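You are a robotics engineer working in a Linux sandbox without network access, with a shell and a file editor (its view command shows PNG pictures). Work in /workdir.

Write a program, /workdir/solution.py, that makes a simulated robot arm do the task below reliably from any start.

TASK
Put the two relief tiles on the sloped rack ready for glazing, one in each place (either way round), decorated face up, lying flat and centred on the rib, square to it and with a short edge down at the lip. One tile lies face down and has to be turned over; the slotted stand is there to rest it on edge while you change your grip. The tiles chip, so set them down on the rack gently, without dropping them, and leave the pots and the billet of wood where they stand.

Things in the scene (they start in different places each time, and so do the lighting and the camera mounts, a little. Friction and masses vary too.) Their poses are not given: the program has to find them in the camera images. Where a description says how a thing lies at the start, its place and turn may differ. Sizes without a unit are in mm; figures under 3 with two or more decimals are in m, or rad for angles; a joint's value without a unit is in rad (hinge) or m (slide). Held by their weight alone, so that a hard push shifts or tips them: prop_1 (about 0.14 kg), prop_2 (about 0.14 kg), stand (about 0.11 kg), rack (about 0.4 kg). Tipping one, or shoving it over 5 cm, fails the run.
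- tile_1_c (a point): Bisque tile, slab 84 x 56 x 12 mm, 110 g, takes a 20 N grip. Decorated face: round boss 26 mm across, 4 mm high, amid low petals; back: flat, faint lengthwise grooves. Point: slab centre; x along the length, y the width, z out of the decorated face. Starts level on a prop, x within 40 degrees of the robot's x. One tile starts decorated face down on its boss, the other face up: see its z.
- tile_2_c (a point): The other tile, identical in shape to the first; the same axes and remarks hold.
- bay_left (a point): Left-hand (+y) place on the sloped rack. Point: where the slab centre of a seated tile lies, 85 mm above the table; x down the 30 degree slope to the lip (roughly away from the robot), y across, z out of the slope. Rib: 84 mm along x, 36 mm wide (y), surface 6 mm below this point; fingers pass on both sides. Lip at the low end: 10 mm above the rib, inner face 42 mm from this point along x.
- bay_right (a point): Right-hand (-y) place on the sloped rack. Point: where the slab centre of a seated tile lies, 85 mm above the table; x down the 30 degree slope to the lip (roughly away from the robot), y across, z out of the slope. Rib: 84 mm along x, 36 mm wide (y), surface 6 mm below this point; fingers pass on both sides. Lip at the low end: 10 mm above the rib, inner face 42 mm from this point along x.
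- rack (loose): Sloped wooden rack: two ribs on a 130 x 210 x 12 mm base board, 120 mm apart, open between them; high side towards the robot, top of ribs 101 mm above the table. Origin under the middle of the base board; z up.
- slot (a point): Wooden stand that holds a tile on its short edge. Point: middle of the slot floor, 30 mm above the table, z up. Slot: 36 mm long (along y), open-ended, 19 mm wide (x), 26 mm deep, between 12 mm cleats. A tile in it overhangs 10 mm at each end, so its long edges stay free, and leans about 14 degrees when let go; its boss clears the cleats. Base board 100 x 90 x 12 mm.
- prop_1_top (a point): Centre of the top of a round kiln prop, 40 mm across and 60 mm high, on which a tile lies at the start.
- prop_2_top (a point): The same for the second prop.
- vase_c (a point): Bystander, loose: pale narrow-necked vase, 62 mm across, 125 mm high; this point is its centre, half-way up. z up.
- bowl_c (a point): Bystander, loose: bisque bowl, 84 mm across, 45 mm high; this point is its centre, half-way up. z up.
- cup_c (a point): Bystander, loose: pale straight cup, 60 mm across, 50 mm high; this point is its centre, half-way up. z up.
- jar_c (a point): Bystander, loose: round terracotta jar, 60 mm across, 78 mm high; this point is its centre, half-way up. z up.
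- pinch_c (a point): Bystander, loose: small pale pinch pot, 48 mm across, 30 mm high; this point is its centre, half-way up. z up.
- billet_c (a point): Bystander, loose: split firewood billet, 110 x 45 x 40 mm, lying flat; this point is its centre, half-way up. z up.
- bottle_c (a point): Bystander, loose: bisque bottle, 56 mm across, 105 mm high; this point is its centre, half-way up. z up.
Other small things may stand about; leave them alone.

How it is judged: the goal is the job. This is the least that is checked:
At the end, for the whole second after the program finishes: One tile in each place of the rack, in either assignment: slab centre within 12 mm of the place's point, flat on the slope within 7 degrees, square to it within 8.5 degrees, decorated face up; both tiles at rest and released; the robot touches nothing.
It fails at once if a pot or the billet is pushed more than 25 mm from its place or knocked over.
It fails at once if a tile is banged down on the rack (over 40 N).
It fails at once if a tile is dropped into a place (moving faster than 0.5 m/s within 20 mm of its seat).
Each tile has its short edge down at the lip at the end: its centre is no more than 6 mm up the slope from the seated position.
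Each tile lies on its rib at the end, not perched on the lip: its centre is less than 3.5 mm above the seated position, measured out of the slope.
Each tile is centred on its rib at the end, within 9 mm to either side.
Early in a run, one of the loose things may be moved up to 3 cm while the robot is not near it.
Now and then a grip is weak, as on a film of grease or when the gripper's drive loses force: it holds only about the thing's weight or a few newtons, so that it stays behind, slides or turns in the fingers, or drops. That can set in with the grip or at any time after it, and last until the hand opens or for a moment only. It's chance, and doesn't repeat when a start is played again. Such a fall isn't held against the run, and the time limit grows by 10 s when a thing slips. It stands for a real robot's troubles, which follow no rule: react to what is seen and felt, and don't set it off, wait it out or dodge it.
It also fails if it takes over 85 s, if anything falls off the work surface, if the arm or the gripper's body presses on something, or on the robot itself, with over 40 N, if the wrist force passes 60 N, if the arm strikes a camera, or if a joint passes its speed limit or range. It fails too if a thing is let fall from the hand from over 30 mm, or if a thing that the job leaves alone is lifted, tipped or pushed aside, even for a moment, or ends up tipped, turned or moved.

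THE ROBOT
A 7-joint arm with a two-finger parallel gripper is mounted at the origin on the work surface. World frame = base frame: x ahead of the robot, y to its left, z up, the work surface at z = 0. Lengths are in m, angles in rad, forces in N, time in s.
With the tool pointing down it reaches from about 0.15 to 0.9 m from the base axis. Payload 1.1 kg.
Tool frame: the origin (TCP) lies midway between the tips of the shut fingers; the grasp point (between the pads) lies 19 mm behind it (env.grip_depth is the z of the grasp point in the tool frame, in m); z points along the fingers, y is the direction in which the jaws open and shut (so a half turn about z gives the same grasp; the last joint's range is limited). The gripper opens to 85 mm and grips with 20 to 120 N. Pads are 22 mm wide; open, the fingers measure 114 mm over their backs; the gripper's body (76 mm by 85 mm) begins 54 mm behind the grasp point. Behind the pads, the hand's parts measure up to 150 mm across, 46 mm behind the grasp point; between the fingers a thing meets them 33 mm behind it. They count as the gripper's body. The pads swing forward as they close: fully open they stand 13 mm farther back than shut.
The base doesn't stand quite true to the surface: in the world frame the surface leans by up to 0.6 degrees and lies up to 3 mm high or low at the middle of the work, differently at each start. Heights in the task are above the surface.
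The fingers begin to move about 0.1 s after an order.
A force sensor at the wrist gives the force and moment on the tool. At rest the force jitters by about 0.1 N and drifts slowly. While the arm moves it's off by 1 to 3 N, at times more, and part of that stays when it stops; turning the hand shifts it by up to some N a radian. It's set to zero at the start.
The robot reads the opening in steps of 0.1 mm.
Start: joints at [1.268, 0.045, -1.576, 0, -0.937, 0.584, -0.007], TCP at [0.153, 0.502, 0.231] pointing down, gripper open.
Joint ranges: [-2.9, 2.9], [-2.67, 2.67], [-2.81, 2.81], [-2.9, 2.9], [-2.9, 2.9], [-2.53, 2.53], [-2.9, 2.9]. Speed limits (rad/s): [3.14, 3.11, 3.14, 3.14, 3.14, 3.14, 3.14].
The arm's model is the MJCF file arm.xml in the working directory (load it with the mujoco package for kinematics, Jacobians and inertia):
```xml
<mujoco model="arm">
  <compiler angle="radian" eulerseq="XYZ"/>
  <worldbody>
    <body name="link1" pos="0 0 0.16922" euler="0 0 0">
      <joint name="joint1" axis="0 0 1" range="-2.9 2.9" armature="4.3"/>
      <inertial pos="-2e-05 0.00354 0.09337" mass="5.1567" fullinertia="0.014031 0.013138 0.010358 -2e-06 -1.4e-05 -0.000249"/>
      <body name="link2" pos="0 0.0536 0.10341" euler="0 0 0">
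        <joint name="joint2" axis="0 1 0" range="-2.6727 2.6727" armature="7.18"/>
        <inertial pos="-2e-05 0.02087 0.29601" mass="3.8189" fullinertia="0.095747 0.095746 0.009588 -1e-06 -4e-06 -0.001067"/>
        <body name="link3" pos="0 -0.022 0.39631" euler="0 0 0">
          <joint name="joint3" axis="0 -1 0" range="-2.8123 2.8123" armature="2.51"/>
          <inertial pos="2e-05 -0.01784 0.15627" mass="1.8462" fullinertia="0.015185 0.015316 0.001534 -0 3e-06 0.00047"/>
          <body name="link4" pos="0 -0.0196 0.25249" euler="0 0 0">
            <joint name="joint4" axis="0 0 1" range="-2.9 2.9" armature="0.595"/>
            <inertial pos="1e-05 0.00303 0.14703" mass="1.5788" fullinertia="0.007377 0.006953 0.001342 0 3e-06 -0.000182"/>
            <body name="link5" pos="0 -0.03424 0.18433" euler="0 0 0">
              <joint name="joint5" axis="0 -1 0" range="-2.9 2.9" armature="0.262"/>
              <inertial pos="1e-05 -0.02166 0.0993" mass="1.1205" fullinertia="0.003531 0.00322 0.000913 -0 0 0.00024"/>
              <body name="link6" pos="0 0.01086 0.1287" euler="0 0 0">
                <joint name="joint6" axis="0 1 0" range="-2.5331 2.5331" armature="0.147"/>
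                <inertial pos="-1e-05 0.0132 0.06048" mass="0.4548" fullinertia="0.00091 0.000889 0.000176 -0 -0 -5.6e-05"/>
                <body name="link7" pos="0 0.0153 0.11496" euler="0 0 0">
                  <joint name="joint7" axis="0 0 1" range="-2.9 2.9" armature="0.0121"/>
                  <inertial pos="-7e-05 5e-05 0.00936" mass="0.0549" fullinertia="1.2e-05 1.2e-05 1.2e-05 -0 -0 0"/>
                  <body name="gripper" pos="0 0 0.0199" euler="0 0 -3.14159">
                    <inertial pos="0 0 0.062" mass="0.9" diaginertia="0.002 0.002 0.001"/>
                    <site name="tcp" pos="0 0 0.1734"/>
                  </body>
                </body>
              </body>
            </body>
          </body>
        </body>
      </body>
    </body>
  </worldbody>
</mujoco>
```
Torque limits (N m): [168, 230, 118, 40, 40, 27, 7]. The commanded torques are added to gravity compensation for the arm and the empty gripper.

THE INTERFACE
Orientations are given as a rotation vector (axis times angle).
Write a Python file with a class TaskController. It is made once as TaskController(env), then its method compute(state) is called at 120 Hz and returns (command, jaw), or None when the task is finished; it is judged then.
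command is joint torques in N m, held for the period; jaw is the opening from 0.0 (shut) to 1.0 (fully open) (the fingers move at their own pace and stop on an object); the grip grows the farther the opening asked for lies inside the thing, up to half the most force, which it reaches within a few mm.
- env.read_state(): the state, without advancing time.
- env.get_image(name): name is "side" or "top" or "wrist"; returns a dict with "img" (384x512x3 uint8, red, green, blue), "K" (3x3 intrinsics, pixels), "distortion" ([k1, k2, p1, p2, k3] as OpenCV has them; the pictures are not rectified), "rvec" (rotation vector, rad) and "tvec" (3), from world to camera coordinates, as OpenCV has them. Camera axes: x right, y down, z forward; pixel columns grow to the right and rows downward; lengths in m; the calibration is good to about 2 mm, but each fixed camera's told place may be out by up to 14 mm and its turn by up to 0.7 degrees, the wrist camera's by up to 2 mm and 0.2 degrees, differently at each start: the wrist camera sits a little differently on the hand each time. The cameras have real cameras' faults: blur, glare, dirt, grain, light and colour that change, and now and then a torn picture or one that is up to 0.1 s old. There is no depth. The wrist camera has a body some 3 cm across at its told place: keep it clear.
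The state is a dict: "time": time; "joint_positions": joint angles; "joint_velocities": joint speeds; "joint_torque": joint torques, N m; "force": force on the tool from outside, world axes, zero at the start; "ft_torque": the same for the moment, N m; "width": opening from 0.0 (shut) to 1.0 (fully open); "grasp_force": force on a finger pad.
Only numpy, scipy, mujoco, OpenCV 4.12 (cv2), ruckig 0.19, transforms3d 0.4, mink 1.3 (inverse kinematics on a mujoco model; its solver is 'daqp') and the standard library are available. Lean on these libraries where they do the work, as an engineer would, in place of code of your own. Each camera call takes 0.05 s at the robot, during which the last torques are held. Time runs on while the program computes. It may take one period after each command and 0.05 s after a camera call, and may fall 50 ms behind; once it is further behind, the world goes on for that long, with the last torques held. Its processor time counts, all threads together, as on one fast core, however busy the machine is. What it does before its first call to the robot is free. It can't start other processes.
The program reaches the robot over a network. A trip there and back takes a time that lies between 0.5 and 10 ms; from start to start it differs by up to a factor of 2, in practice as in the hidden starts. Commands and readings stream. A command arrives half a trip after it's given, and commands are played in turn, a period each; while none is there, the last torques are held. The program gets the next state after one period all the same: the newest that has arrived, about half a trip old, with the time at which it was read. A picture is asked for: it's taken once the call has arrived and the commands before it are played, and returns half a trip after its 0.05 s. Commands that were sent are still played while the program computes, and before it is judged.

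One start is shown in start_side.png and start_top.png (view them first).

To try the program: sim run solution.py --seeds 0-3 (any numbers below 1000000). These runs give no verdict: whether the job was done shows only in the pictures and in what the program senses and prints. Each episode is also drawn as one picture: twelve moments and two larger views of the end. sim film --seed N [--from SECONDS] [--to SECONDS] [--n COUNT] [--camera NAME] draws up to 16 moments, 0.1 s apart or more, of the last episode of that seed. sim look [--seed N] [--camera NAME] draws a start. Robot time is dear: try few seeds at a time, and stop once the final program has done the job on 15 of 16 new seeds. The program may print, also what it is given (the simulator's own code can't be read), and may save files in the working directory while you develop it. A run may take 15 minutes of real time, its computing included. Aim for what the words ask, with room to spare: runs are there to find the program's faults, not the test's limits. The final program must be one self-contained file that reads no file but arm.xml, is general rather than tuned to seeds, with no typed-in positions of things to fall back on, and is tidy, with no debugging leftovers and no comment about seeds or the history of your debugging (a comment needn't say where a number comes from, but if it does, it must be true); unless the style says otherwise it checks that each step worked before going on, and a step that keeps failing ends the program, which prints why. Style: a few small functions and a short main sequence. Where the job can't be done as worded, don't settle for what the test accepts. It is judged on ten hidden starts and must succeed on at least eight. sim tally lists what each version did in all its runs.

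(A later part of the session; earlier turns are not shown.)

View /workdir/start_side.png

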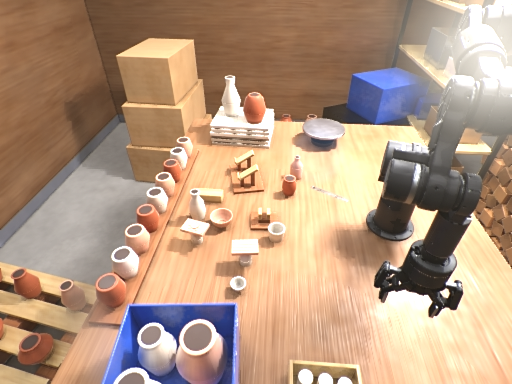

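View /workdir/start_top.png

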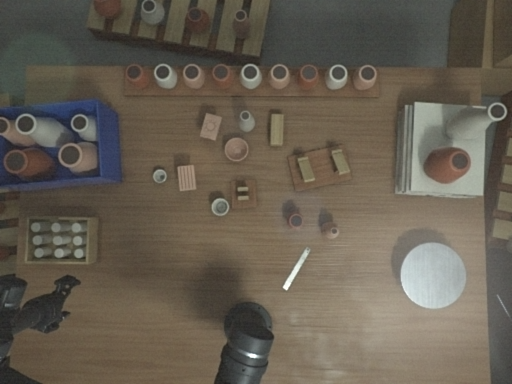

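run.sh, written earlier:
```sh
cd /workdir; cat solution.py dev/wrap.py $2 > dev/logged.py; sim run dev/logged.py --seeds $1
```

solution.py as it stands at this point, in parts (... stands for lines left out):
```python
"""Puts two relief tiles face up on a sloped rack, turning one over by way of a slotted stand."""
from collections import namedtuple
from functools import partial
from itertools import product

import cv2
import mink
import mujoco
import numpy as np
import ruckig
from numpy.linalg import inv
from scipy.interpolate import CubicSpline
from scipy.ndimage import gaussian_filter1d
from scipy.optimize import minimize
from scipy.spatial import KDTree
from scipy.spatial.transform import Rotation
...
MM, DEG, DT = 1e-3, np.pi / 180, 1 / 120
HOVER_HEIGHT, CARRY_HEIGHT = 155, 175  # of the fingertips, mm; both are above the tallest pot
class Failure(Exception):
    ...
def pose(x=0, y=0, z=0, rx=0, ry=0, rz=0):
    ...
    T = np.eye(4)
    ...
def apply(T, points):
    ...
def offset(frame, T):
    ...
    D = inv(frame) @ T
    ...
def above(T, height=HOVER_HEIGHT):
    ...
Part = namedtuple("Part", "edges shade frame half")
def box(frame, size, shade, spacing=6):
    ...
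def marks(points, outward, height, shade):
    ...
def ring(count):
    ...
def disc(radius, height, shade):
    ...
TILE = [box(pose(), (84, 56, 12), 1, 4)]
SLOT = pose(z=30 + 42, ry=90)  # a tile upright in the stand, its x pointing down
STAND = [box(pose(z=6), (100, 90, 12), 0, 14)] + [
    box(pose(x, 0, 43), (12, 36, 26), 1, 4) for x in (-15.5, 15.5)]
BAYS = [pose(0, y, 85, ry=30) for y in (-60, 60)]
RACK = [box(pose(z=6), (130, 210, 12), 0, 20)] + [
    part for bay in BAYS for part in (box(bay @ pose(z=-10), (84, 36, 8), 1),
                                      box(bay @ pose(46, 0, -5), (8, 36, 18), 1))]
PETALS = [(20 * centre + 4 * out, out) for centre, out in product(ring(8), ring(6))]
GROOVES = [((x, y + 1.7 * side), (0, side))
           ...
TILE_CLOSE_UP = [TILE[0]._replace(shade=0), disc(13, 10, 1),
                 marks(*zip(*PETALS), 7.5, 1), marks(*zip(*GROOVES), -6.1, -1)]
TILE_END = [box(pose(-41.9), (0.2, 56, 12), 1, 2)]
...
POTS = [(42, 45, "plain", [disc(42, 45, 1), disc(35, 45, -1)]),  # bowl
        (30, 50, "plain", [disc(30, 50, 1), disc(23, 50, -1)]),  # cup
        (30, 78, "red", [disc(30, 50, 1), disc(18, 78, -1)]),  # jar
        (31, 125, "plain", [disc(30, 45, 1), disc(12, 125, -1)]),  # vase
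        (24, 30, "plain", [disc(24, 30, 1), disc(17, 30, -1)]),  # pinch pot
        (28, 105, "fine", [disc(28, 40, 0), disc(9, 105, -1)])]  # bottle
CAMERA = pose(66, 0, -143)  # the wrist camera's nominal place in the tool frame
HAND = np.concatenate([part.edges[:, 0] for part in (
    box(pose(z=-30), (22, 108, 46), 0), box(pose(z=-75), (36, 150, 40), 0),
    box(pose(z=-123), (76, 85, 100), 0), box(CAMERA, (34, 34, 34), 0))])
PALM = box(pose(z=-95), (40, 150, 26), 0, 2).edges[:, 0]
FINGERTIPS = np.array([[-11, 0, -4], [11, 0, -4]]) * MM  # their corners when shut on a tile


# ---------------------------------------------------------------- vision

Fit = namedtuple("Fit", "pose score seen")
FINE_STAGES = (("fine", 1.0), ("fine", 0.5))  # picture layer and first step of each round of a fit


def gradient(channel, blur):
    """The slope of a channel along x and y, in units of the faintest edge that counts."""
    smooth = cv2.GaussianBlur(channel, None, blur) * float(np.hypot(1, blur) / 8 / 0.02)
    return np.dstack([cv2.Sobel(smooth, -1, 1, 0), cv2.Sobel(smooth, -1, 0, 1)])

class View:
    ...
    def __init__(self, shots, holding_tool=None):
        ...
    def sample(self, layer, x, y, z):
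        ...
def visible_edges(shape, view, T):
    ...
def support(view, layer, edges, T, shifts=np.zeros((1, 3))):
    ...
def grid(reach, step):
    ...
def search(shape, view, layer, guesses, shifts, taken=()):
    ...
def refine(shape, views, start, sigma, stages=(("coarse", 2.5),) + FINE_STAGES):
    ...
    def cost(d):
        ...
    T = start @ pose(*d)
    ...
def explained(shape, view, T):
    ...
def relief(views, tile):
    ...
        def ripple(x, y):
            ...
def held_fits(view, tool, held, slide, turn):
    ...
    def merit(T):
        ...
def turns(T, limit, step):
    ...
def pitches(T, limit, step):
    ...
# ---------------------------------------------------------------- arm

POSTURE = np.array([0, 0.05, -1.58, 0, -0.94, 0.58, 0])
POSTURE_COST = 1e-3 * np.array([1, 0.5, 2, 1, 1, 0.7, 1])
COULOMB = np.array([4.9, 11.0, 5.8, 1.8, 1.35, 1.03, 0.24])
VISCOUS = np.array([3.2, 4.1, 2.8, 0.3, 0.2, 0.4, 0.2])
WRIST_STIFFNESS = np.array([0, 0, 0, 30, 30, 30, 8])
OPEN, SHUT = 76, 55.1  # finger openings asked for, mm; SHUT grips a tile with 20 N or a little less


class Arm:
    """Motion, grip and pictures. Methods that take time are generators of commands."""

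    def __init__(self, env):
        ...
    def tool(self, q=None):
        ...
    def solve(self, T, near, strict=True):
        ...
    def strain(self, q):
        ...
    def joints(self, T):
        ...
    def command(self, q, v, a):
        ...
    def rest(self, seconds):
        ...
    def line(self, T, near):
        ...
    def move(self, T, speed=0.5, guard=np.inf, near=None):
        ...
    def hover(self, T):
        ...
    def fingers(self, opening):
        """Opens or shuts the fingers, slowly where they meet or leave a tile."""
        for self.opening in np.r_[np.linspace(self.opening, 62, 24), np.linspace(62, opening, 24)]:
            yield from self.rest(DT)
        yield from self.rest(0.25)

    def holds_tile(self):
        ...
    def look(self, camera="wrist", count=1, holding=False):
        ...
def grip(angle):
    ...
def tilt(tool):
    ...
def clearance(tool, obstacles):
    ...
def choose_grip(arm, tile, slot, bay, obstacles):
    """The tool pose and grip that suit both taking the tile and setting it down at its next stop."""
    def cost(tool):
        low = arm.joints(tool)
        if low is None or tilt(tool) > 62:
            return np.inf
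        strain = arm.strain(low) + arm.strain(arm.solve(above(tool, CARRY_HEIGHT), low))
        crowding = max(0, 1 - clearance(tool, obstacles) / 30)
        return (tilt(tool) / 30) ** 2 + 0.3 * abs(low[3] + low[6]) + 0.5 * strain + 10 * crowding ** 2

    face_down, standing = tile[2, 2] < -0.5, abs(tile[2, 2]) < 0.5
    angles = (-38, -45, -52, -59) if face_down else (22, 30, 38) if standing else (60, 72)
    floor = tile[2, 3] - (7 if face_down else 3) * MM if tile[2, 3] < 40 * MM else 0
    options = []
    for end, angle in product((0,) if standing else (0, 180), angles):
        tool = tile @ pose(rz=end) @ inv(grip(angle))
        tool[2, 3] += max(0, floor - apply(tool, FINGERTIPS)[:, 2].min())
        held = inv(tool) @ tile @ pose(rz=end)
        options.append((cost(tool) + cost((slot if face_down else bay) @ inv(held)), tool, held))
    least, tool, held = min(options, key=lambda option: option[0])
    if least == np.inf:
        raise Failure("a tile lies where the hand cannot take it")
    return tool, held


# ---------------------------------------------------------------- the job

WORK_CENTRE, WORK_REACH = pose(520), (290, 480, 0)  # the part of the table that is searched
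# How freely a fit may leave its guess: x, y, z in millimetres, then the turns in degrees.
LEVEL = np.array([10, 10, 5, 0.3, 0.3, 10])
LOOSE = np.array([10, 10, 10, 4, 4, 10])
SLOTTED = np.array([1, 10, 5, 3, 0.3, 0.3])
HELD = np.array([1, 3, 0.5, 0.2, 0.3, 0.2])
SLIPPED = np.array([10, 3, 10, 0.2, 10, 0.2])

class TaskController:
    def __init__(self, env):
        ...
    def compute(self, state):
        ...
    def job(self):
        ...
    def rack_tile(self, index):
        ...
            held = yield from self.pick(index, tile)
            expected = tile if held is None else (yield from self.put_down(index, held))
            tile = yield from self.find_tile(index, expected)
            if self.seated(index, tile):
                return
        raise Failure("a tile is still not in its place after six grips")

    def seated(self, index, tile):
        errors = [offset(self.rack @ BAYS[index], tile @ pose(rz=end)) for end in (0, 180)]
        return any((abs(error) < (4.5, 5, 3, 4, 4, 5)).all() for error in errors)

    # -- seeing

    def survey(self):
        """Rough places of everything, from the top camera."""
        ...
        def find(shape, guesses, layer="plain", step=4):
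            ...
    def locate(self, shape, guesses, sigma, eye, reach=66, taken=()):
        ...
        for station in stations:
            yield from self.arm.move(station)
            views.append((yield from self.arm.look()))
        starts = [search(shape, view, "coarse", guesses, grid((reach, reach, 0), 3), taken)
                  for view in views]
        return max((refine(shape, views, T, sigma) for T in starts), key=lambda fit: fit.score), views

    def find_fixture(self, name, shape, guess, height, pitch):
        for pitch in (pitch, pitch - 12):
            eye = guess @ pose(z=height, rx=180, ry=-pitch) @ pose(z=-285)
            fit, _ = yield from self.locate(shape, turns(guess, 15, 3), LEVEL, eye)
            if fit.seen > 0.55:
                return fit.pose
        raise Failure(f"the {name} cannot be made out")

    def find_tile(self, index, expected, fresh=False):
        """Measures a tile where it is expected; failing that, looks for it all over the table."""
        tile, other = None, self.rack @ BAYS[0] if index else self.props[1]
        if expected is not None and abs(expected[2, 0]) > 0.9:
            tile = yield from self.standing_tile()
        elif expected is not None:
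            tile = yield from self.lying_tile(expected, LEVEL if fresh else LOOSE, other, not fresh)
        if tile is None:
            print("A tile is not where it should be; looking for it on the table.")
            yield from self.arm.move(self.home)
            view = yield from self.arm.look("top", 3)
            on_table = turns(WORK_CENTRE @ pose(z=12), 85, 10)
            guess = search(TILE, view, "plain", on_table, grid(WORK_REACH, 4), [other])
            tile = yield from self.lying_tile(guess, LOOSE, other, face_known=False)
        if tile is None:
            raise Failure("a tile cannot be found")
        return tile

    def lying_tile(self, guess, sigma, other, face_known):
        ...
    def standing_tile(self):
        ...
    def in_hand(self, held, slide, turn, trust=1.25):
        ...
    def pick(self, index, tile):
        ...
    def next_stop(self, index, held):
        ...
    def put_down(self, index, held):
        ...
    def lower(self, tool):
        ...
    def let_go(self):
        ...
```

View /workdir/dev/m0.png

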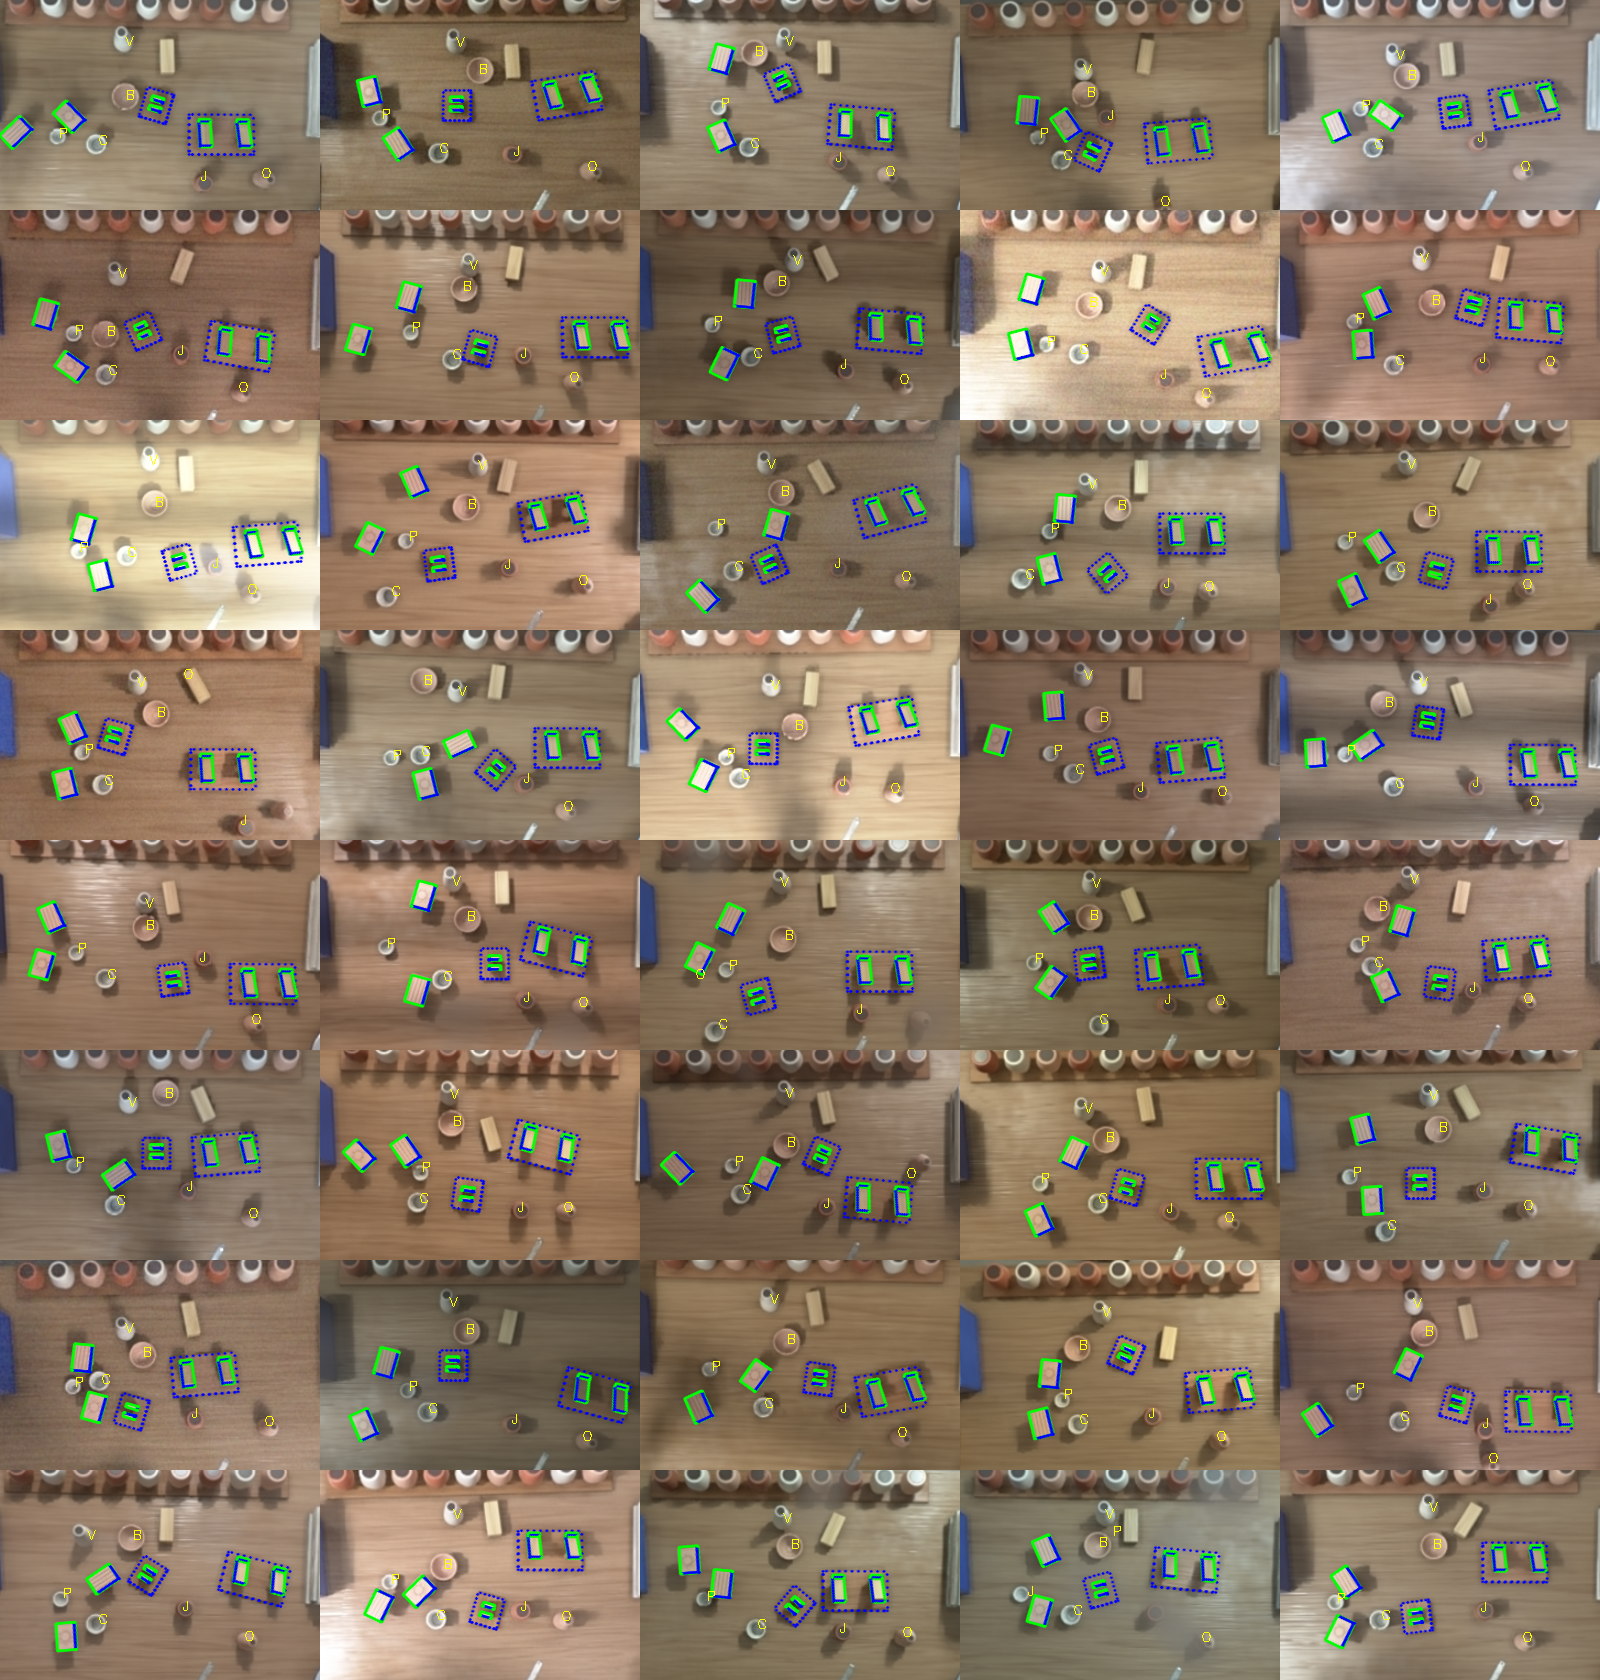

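```bash
cd /workdir; python - <<'E'
s=open('solution.py').read()
def sub(a,b):
    global s
    assert a in s,a
    s=s.replace(a,b)
sub("from functools import partial\n","")
sub("SHUT grips a tile with 20 N or a little less","SHUT grips a tile with about 20 N")
i=s.index("# How freely a fit");j=s.index("\n\nclass TaskController");blk=s[i:j];s=s[:i]+s[j:]
sub("of each round of a fit\n","of each round of a fit\n"+blk)
sub('''        for self.opening in np.r_[np.linspace(self.opening, 62, 24), np.linspace(62, opening, 24)]:
''','''        for step in np.r_[np.linspace(self.opening, 62, 24), np.linspace(62, opening, 24)]:
            self.opening = step
''')
sub('''        low = arm.joints(tool)
        if low is None or tilt(tool) > 62:
''','''        low, room = arm.joints(tool), clearance(tool, obstacles)
        if low is None or tilt(tool) > 62 or (tool[2, 3] < 40 * MM and room < -15):
''')
sub("1 - clearance(tool, obstacles) / 30","1 - room / 30")
sub('''    floor = tile''','''    # A fallen tile is taken so that the fingertips stay just clear of what it lies on.
    floor = tile''')
sub("WORK_CENTRE, WORK_REACH = pose(520), (290, 480, 0)  # the part of the table that is searched","# The part of the table that is searched at the start, and the wider one for a fallen tile.\nWORK_CENTRE, WORK_REACH, FALL_REACH = pose(520), (290, 480, 0), (340, 520, 0)")
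sub("on_table, grid(WORK_REACH, 4)","on_table, grid(FALL_REACH, 4)")
sub('''        return any((abs(error) < (4.5, 5, 3, 4, 4, 5)).all() for error in errors)''','''        error = min(errors, key=np.linalg.norm)
        if (abs(error) > (4.5, 5, 3, 4, 4, 5)).any():
            return False
        print(f"Tile {index + 1} is seated, {np.linalg.norm(error[:3]):.1f} mm and "
              f"{np.linalg.norm(error[3:]):.1f} degrees from its place.")
        return True''')
sub('''    def seated(self, index, tile):
''','''    def seated(self, index, tile):
        """Whether the tile lies face up in its bay, with either short edge at the lip."""
''')
sub('''height, pitch):
        for pitch in (pitch, pitch - 12):''','''height, first_pitch):
        """Measures the rack or the stand, looking from another angle if the first fit is poor."""
        for pitch in (first_pitch, first_pitch - 12):''')
open('solution.py','w').write(s)
E
cat > dev/i5.py <<'E'

_T2=TaskController
class TaskController(_T2):
    k=0;weak=False
    def pick(s,i,t):
        s.k+=1;s.weak=s.k in (1,3,5)
        if s.weak: print('INJECT weak from the start')
        h=yield from super().pick(i,t)
        s.weak=False
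        return h
    def compute(s,st):
        if s.weak: st=dict(st,grasp_force=19.)
        r=super().compute(st)
        return (r[0],max(r[1],56.15/85)) if r is not None and s.weak else r
E
sh dev/run.sh 7 dev/i3.py | grep -v -e 'guarded 0.15 False' -e relief; sh dev/run.sh 9 dev/i5.py | grep -v -e 'guarded 0.15 False' -e relief
```

```text
seed 7: ran (66.96 s, 4.67 s of it while the program computed)
  peaks (forces smoothed over 0.04 s; joint_speed as a share of its limit): {'wrist_N': 5.88, 'joint_speed': 0.58}
  printed:
      3.1 TILE [476.8 371.4  69.9] [  0.1   0.  -18.2] 1.76 0.99
      6.6    held [ 0.2  0.6 -0.   0.  -0.1  0. ] gain 1.03 [ 0.1 -0.2 -2.9] w 55.4 F 16.0
    INJECT expect [ 2.8  0.  -5.7  0.  25.   0. ]
     10.5 RACK [ 489.2 -379.9   -0.6] [-0.1  0.3  3.5] 1.76 0.92
    The tile has shifted in the fingers.
     12.1    held [ 2.6 -0.2 -5.8  0.  20.7  0.1] gain 11.09 [ 1.7 -5.7 20.6] w 55.4 F 16.0
     14.7 RACK [ 489.5 -379.7   -0.9] [-0.4  0.4  3.4] 1.87 0.97
     16.2    held [ 0.3  0.3  0.2 -0.   0.  -0. ] gain 1.00 [-0.   0.1  0.2] w 55.4 F 16.0
     18.7    guarded 0.01 True [ 0.6 -0.3  8.1] tilt 16
     21.9 TILE [ 492.8 -440.3   82.6] [30.   0.6  3.5] 1.95 0.98
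    Tile 1 is seated, 1.0 mm and 0.4 degrees from its place.
     21.9    SEAT True [ 0.8 -0.  -0.7  0.   0.4  0.2]
     24.6 TILE [608.9 219.6  73.7] [  0.    0.1 -16.6] 1.82 0.96
     28.7    held [-0.8  0.6 -0.5 -0.1  0.2 -0. ] gain 1.01 [-0.2 -0.   0. ] w 55.5 F 17.3
    INJECT expect [ -4.4   0.    3.8   0.  -18.    0. ]
     32.2 STAND [462.7  -5.3  -1. ] [-0.1  0.2 -4.8] 1.68 0.98
    The tile has shifted in the fingers.
     34.1    held [ -3.6   0.1   4.3  -0.  -17.8  -0. ] gain 3.71 [ -1.4   3.8 -18.1] w 55.5 F 17.4
     37.1 STAND [462.9  -5.2  -0.9] [-0.2  0.2 -4.8] 1.61 0.95
     39.5    held [-0.  -0.  -0.  -0.1  0.   0. ] gain 1.00 [-0.  0. -0.] w 55.5 F 17.4
     42.1    guarded 0.01 True [ 0.  -0.3  8.2] tilt 39
     47.1 TILE_END [463.   -5.8  72.7] [89.9  0.3 -4.7] 1.84 1.00
     47.1    slot False [-1.6 -0.2  0.4 -0.1  0.1  0.1]
     50.5    held [-1.   0.6 -0.3 -0.  -0.2  0.1] gain 1.04 [ 0.4 -0.7 -0.9] w 55.5 F 17.9
    INJECT expect [ -2.7   0.   -4.2   0.  -20.    0. ]
     53.5 STAND [463.   -5.4  -1. ] [-0.4  0.1 -5.1] 1.59 0.95
    The tile has shifted in the fingers.
     55.0    held [ -1.6   0.2  -5.    0.  -20.1   0. ] gain 3.75 [ -2.6  -5.3 -20.1] w 55.5 F 17.9
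     57.9 RACK [ 489.7 -379.6   -0.8] [-0.4  0.6  3.6] 1.80 0.97
    The tile has shifted in the fingers.
     59.5    held [ 0.5 -0.  -0.4 -0.  -0.1  0. ] gain 1.01 [ 0.2 -0.3 -0.1] w 55.5 F 17.9
     62.3    guarded 0.01 True [0.2 0.2 3.7] tilt 30
     65.4 TILE [ 485.9 -320.1   84.5] [30.1  0.6  3.3] 1.87 0.99
    Tile 2 is seated, 0.8 mm and 0.6 degrees from its place.
     65.4    SEAT True [ 0.6  0.5 -0.   0.1  0.5 -0.2]
    Both tiles were seen lying face up in their places.
    dev/r_71354.pkl
seed 7 drawn, picture: /workdir/pics/film_17_7.png
1 run
seed 9: ran (78.34 s, 5.28 s of it while the program computed)
  peaks (forces smoothed over 0.04 s; joint_speed as a share of its limit): {'wrist_N': 5.95, 'joint_speed': 0.57}
  printed:
      4.0 TILE [474.1 291.8  64. ] [-0.  -0.1 20.3] 1.72 1.00
    INJECT weak from the start
    The tile has shifted in the fingers.
      7.8    held [  0.2  -0.7 -11.2  -0.   -4.4   0.1] gain 2.74 [  1.3 -11.1  -4.5] w 56.1 F 19.0
    The grip on the tile is poor; letting go to take it again.
      9.0    guarded 0.02 False [ 0.  -0.1  0.2] tilt 18
     12.2 TILE [474.7 291.4  64. ] [ 0.5 -1.3 20.4] 1.77 1.00
     12.2    slot False [   8.   292.5 -285.7  -42.   -83.3   39.8]
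     15.7    held [-0.5 -0.8 -0.1  0.  -0.1  0.1] gain 1.07 [ 0.6 -0.9 -5.1] w 55.4 F 16.3
     19.4 RACK [ 485.3 -378.6    2.1] [ 0.5 -0.  14.1] 1.35 0.96
     20.6    held [ 0.1  0.2  0.2  0.  -0.1  0.1] gain 1.06 [ 0.4 -0.6 -3.6] w 55.4 F 16.3
     23.2    guarded 0.01 True [ 0.5 -0.1  5.1] tilt 13
     26.3 TILE [ 501.  -436.3   85.6] [30.4 -1.2 14.4] 1.76 1.00
    Tile 1 is seated, 1.6 mm and 1.3 degrees from its place.
     26.3    SEAT True [ 1.1  0.2 -1.1 -1.2 -0.1 -0.3]
     29.3 TILE [647.7 266.7  67.9] [  0.   -0.  -11.4] 1.65 1.00
    INJECT weak from the start
    The tile has shifted in the fingers.
     33.4    held [ 0.4 -0.6 10.   0.1  0.4  0. ] gain 5.61 [-1.1 10.3  0.5] w 56.1 F 19.0
    The grip on the tile is poor; letting go to take it again.
     34.4    guarded 0.02 False [-0.  -0.1  0.5] tilt 38
     38.1 TILE [647.5 266.1  67.6] [-179.6   -0.5  168.5] 1.49 1.00
     38.1    slot False [   4.4  362.6 -125.8  116.    21.6  116.7]
     42.2    held [-0.2 -0.9  0.1  0.1  0.5  0. ] gain 0.99 [0.7 0.2 0.5] w 55.4 F 16.4
     45.6 STAND [ 549.8 -111.5   -0.9] [  0.1  -0.1 -28.9] 1.30 0.90
     47.7    held [-0.3  0.1 -0.1  0.1 -0.2  0. ] gain 1.00 [-0.1  0.1 -0.2] w 55.4 F 16.5
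     50.4    guarded 0.01 True [-0.2 -0.1  6.6] tilt 52
     54.6 TILE_END [ 550.2 -111.1   71.2] [ 90.1  -0.1 -29.6] 1.77 1.00
     54.6    slot False [-0.1  0.4 -0.   0.7  0.   0. ]
    INJECT weak from the start
    The tile has shifted in the fingers.
     58.4    held [12.  -1.  -2.9 -0.1 -8.2  0.2] gain 2.24 [12.5 -3.  -8.1] w 56.1 F 19.0
    The grip on the tile is poor; letting go to take it again.
     59.5    guarded 0.02 False [0.  0.1 0.4] tilt 38
     63.0 TILE_END [ 550.  -111.5   71.3] [ 90.1  -0.1 -29.6] 1.94 0.99
     63.0    slot False [-0.2 -0.  -0.   0.7  0.  -0. ]
     66.5    held [-0.2 -1.  -0.3  0.  -0.   0. ] gain 1.03 [ 0.5 -0.9 -0.8] w 55.5 F 17.4
     69.7 RACK [ 485.4 -378.7    1.7] [ 0.8 -0.1 14.1] 1.30 0.92
     71.0    held [ 0.2  0.5 -0.3  0.   0.1 -0.1] gain 1.00 [ 0.1 -0.3  0.2] w 55.5 F 17.4
     73.7    guarded 0.01 True [0.1 0.4 4.6] tilt 21
     76.8 TILE [ 471.7 -319.4   85.9] [30.3 -0.8 14.4] 1.69 1.00
    Tile 2 is seated, 0.9 mm and 0.9 degrees from its place.
     76.8    SEAT True [ 0.2  0.6 -0.6 -0.8 -0.5 -0. ]
    Both tiles were seen lying face up in their places.
    dev/r_81426.pkl
seed 9 drawn, picture: /workdir/pics/film_18_9.png
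1 run
```

```bash
cd /workdir; sed -i 's/76, 55.1 /76, 55.05 /' solution.py; md5sum solution.py; sim run solution.py --seeds 1000-1007
```

```text
abed3f3ee3d7ab8d5b9b445c0db32682  solution.py
seed 1000: ran (50.63 s, 3.54 s of it while the program computed)
  peaks (forces smoothed over 0.04 s; joint_speed as a share of its limit): {'wrist_N': 6.75, 'joint_speed': 0.57}
  printed:
    Tile 1 is seated, 0.7 mm and 0.2 degrees from its place.
    Tile 2 is seated, 0.9 mm and 0.6 degrees from its place.
    Both tiles were seen lying face up in their places.
seed 1001: ran (50.87 s, 3.82 s of it while the program computed)
  peaks (forces smoothed over 0.04 s; joint_speed as a share of its limit): {'wrist_N': 5.18, 'joint_speed': 0.57}
  printed:
    Tile 1 is seated, 1.2 mm and 0.6 degrees from its place.
    Tile 2 is seated, 1.5 mm and 1.7 degrees from its place.
    Both tiles were seen lying face up in their places.
seed 1002: ran (50.59 s, 3.08 s of it while the program computed)
  peaks (forces smoothed over 0.04 s; joint_speed as a share of its limit): {'wrist_N': 6.64, 'joint_speed': 0.57}
  printed:
    Tile 1 is seated, 0.4 mm and 0.7 degrees from its place.
    Tile 2 is seated, 1.2 mm and 0.8 degrees from its place.
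    Both tiles were seen lying face up in their places.
seed 1003: ran (51.28 s, 3.27 s of it while the program computed)
  peaks (forces smoothed over 0.04 s; joint_speed as a share of its limit): {'wrist_N': 5.6, 'joint_speed': 0.57}
  printed:
    Tile 1 is seated, 0.5 mm and 0.5 degrees from its place.
    Tile 2 is seated, 1.0 mm and 0.5 degrees from its place.
    Both tiles were seen lying face up in their places.
seed 1004: ran (50.15 s, 3.4 s of it while the program computed)
  peaks (forces smoothed over 0.04 s; joint_speed as a share of its limit): {'wrist_N': 6.96, 'joint_speed': 0.57}
  printed:
    Tile 1 is seated, 1.5 mm and 1.8 degrees from its place.
    Tile 2 is seated, 1.6 mm and 2.6 degrees from its place.
    Both tiles were seen lying face up in their places.
seed 1005: ran (50.36 s, 4.01 s of it while the program computed)
  peaks (forces smoothed over 0.04 s; joint_speed as a share of its limit): {'wrist_N': 5.8, 'joint_speed': 0.57}
  printed:
    Tile 1 is seated, 0.5 mm and 0.3 degrees from its place.
    Tile 2 is seated, 0.4 mm and 0.5 degrees from its place.
    Both tiles were seen lying face up in their places.
seed 1006: ran (49.8 s, 3.66 s of it while the program computed)
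  peaks (forces smoothed over 0.04 s; joint_speed as a share of its limit): {'wrist_N': 5.68, 'joint_speed': 0.57}
  printed:
    Tile 1 is seated, 2.4 mm and 1.7 degrees from its place.
    Tile 2 is seated, 1.2 mm and 0.3 degrees from its place.
    Both tiles were seen lying face up in their places.
seed 1007: ran (50.6 s, 4.19 s of it while the program computed)
  peaks (forces smoothed over 0.04 s; joint_speed as a share of its limit): {'wrist_N': 5.56, 'joint_speed': 0.57}
  printed:
    Tile 1 is seated, 0.5 mm and 0.7 degrees from its place.
    Tile 2 is seated, 1.3 mm and 0.5 degrees from its place.
    Both tiles were seen lying face up in their places.
seed 1000 drawn, picture: /workdir/pics/film_26_1000.png
seed 1001 drawn, picture: /workdir/pics/film_26_1001.png
seed 1002 drawn, picture: /workdir/pics/film_26_1002.png
seed 1003 drawn, picture: /workdir/pics/film_26_1003.png
seed 1004 drawn, picture: /workdir/pics/film_26_1004.png
seed 1005 drawn, picture: /workdir/pics/film_26_1005.png
seed 1006 drawn, picture: /workdir/pics/film_26_1006.png
seed 1007 drawn, picture: /workdir/pics/film_26_1007.png
8 run
```

```bash
cd /workdir; sim run solution.py --seeds 1008-1015; sim film --seed 1000 --camera top --n 2; sim tally
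```

```text
seed 1008: ran (49.97 s, 4.28 s of it while the program computed)
  peaks (forces smoothed over 0.04 s; joint_speed as a share of its limit): {'wrist_N': 6.75, 'joint_speed': 0.55}
  printed:
    Tile 1 is seated, 1.3 mm and 1.2 degrees from its place.
    Tile 2 is seated, 0.5 mm and 0.9 degrees from its place.
    Both tiles were seen lying face up in their places.
seed 1009: ran (48.82 s, 3.38 s of it while the program computed)
  peaks (forces smoothed over 0.04 s; joint_speed as a share of its limit): {'wrist_N': 5.13, 'joint_speed': 0.56}
  printed:
    Tile 1 is seated, 2.5 mm and 0.8 degrees from its place.
    Tile 2 is seated, 2.2 mm and 2.1 degrees from its place.
    Both tiles were seen lying face up in their places.
seed 1010: ran (50.03 s, 3.81 s of it while the program computed)
  peaks (forces smoothed over 0.04 s; joint_speed as a share of its limit): {'wrist_N': 5.49, 'joint_speed': 0.56}
  printed:
    Tile 1 is seated, 1.6 mm and 2.0 degrees from its place.
    Tile 2 is seated, 1.5 mm and 1.9 degrees from its place.
    Both tiles were seen lying face up in their places.
seed 1011: ran (49.63 s, 2.74 s of it while the program computed)
  peaks (forces smoothed over 0.04 s; joint_speed as a share of its limit): {'wrist_N': 5.78, 'joint_speed': 0.56}
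  printed:
    Tile 1 is seated, 1.9 mm and 1.7 degrees from its place.
    Tile 2 is seated, 1.3 mm and 1.3 degrees from its place.
    Both tiles were seen lying face up in their places.
seed 1012: ran (51.93 s, 3.15 s of it while the program computed)
  peaks (forces smoothed over 0.04 s; joint_speed as a share of its limit): {'wrist_N': 7.15, 'joint_speed': 0.58}
  printed:
    Tile 1 is seated, 0.7 mm and 1.1 degrees from its place.
    Tile 2 is seated, 1.1 mm and 1.4 degrees from its place.
    Both tiles were seen lying face up in their places.
seed 1013: ran (52.08 s, 4.47 s of it while the program computed)
  peaks (forces smoothed over 0.04 s; joint_speed as a share of its limit): {'wrist_N': 6.53, 'joint_speed': 0.56}
  printed:
    Tile 1 is seated, 0.1 mm and 0.9 degrees from its place.
    Tile 2 is seated, 1.3 mm and 0.8 degrees from its place.
    Both tiles were seen lying face up in their places.
seed 1014: ran (50.67 s, 3.48 s of it while the program computed)
  peaks (forces smoothed over 0.04 s; joint_speed as a share of its limit): {'wrist_N': 6.07, 'joint_speed': 0.57}
  printed:
    Tile 1 is seated, 0.6 mm and 0.5 degrees from its place.
    Tile 2 is seated, 0.6 mm and 0.5 degrees from its place.
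    Both tiles were seen lying face up in their places.
seed 1015: ran (48.85 s, 3.49 s of it while the program computed)
  peaks (forces smoothed over 0.04 s; joint_speed as a share of its limit): {'wrist_N': 5.39, 'joint_speed': 0.55}
  printed:
    Tile 1 is seated, 2.1 mm and 1.5 degrees from its place.
    Tile 2 is seated, 0.7 mm and 1.6 degrees from its place.
    Both tiles were seen lying face up in their places.
seed 1008 drawn, picture: /workdir/pics/film_34_1008.png
seed 1009 drawn, picture: /workdir/pics/film_34_1009.png
seed 1010 drawn, picture: /workdir/pics/film_34_1010.png
seed 1011 drawn, picture: /workdir/pics/film_34_1011.png
seed 1012 drawn, picture: /workdir/pics/film_34_1012.png
seed 1013 drawn, picture: /workdir/pics/film_34_1013.png
seed 1014 drawn, picture: /workdir/pics/film_34_1014.png
seed 1015 drawn, picture: /workdir/pics/film_34_1015.png
8 run
picture: /workdir/pics/part_0_1000.png
version 1, dev/survey.py: 2 runs, on seeds 0-1; peak wrist force 1 N, highest fall 0 mm, largest shift of a thing to be left alone 0 mm
version 2, dev/logged.py: 1 runs, on seeds 1; peak wrist force 6 N, highest fall 4 mm, largest shift of a thing to be left alone 0 mm
version 3, dev/logged.py: 3 runs, on seeds 0,2,11; peak wrist force 7 N, highest fall 0 mm, largest shift of a thing to be left alone 0 mm
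version 4, dev/logged.py: 6 runs, on seeds 3,14,17,21,25,36; peak wrist force 7 N, highest fall 0 mm, largest shift of a thing to be left alone 0 mm
version 5, dev/logged.py: 1 runs, on seeds 5; peak wrist force 15 N, highest fall 12 mm, largest shift of a thing to be left alone 0 mm
version 6, dev/logged.py: 1 runs, on seeds 6; peak wrist force 7 N, highest fall 4 mm, largest shift of a thing to be left alone 0 mm
version 7, dev/logged.py: 1 runs, on seeds 7; peak wrist force 6 N, highest fall 0 mm, largest shift of a thing to be left alone 0 mm
version 8, dev/logged.py: 1 runs, on seeds 8; peak wrist force 9 N, highest fall 110 mm, largest shift of a thing to be left alone 5 mm
version 9, dev/logged.py: 1 runs, on seeds 7; peak wrist force 6 N, highest fall 1 mm, largest shift of a thing to be left alone 0 mm
version 10, dev/logged.py: 1 runs, on seeds 9; peak wrist force 6 N, highest fall 0 mm, largest shift of a thing to be left alone 0 mm
version 11, solution.py as it stands: 16 runs, on seeds 1000-1015; peak wrist force 7 N, highest fall 0 mm, largest shift of a thing to be left alone 0 mm
```

```bash
cd /workdir; python - <<'E'
import cv2,glob,numpy as np
ims=[cv2.resize(cv2.imread(glob.glob(f'pics/film_*_{s}.png')[0])[675:1010,:600],None,fx=.75,fy=.75) for s in range(1000,1016)]
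cv2.imwrite('dev/m.png',np.vstack([np.hstack(ims[i:i+4]) for i in range(0,16,4)]))
E
md5sum solution.py; wc -l solution.py
```

View /workdir/dev/m.png

```text
abed3f3ee3d7ab8d5b9b445c0db32682  solution.py
678 solution.py
```

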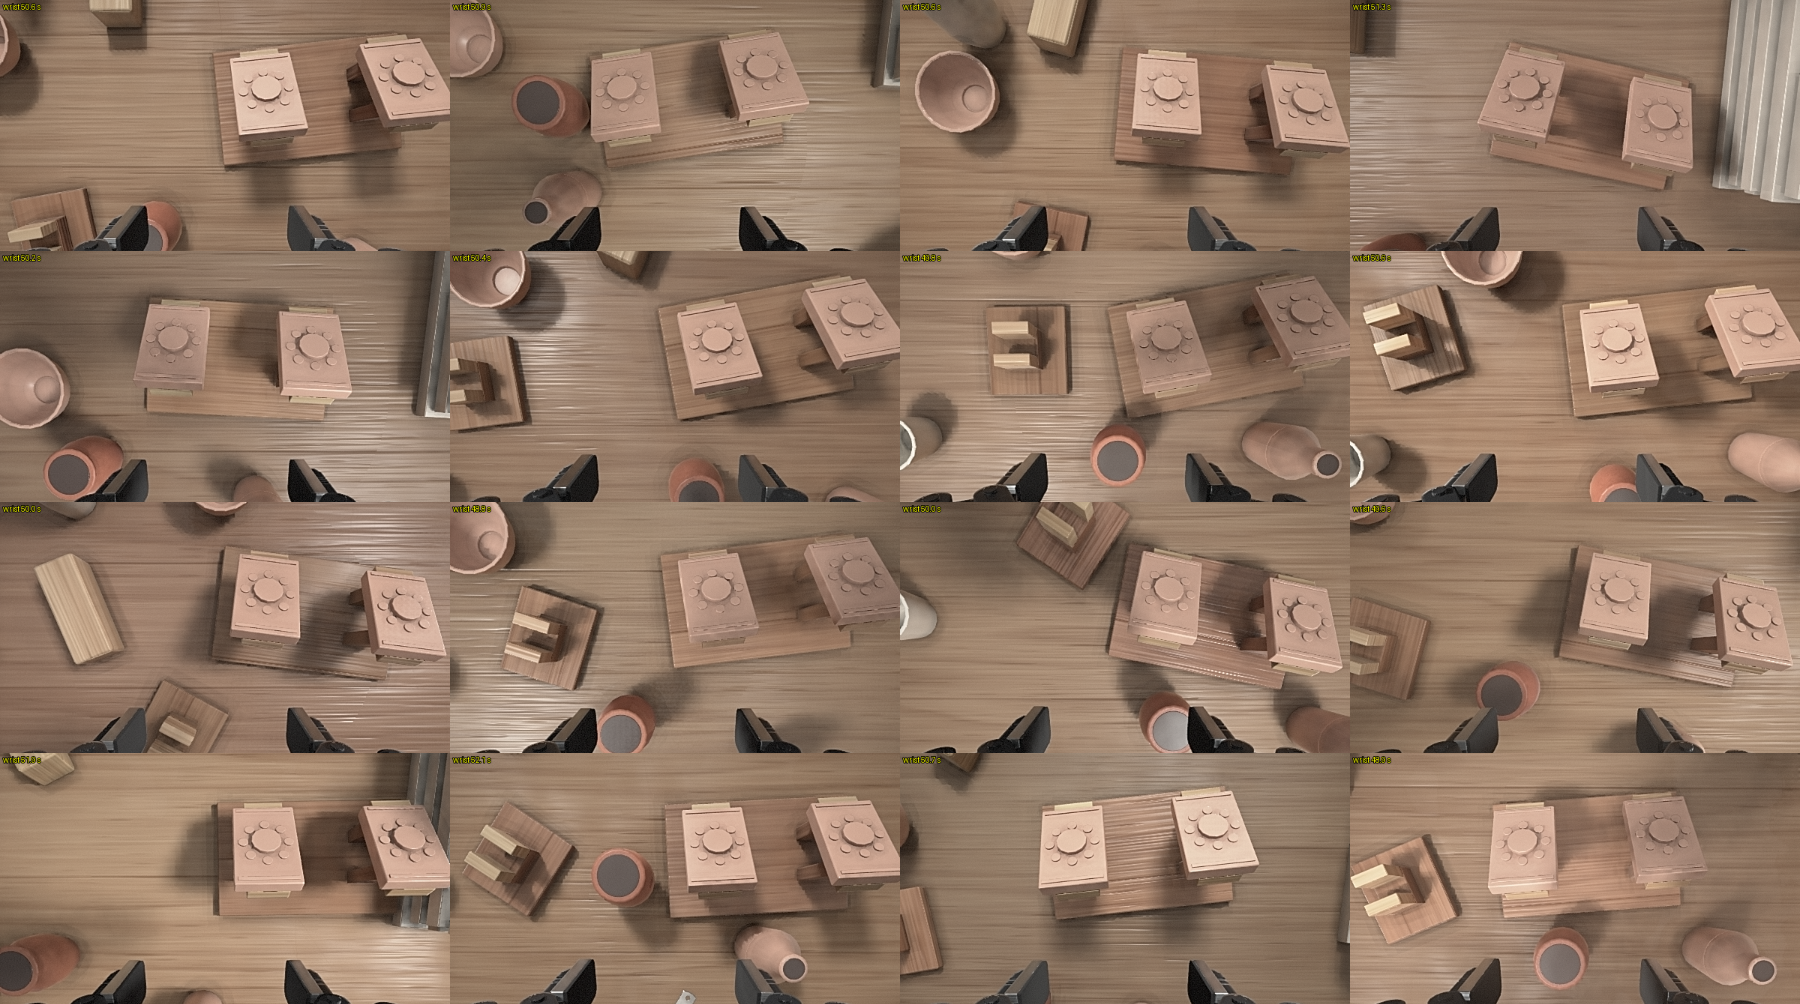

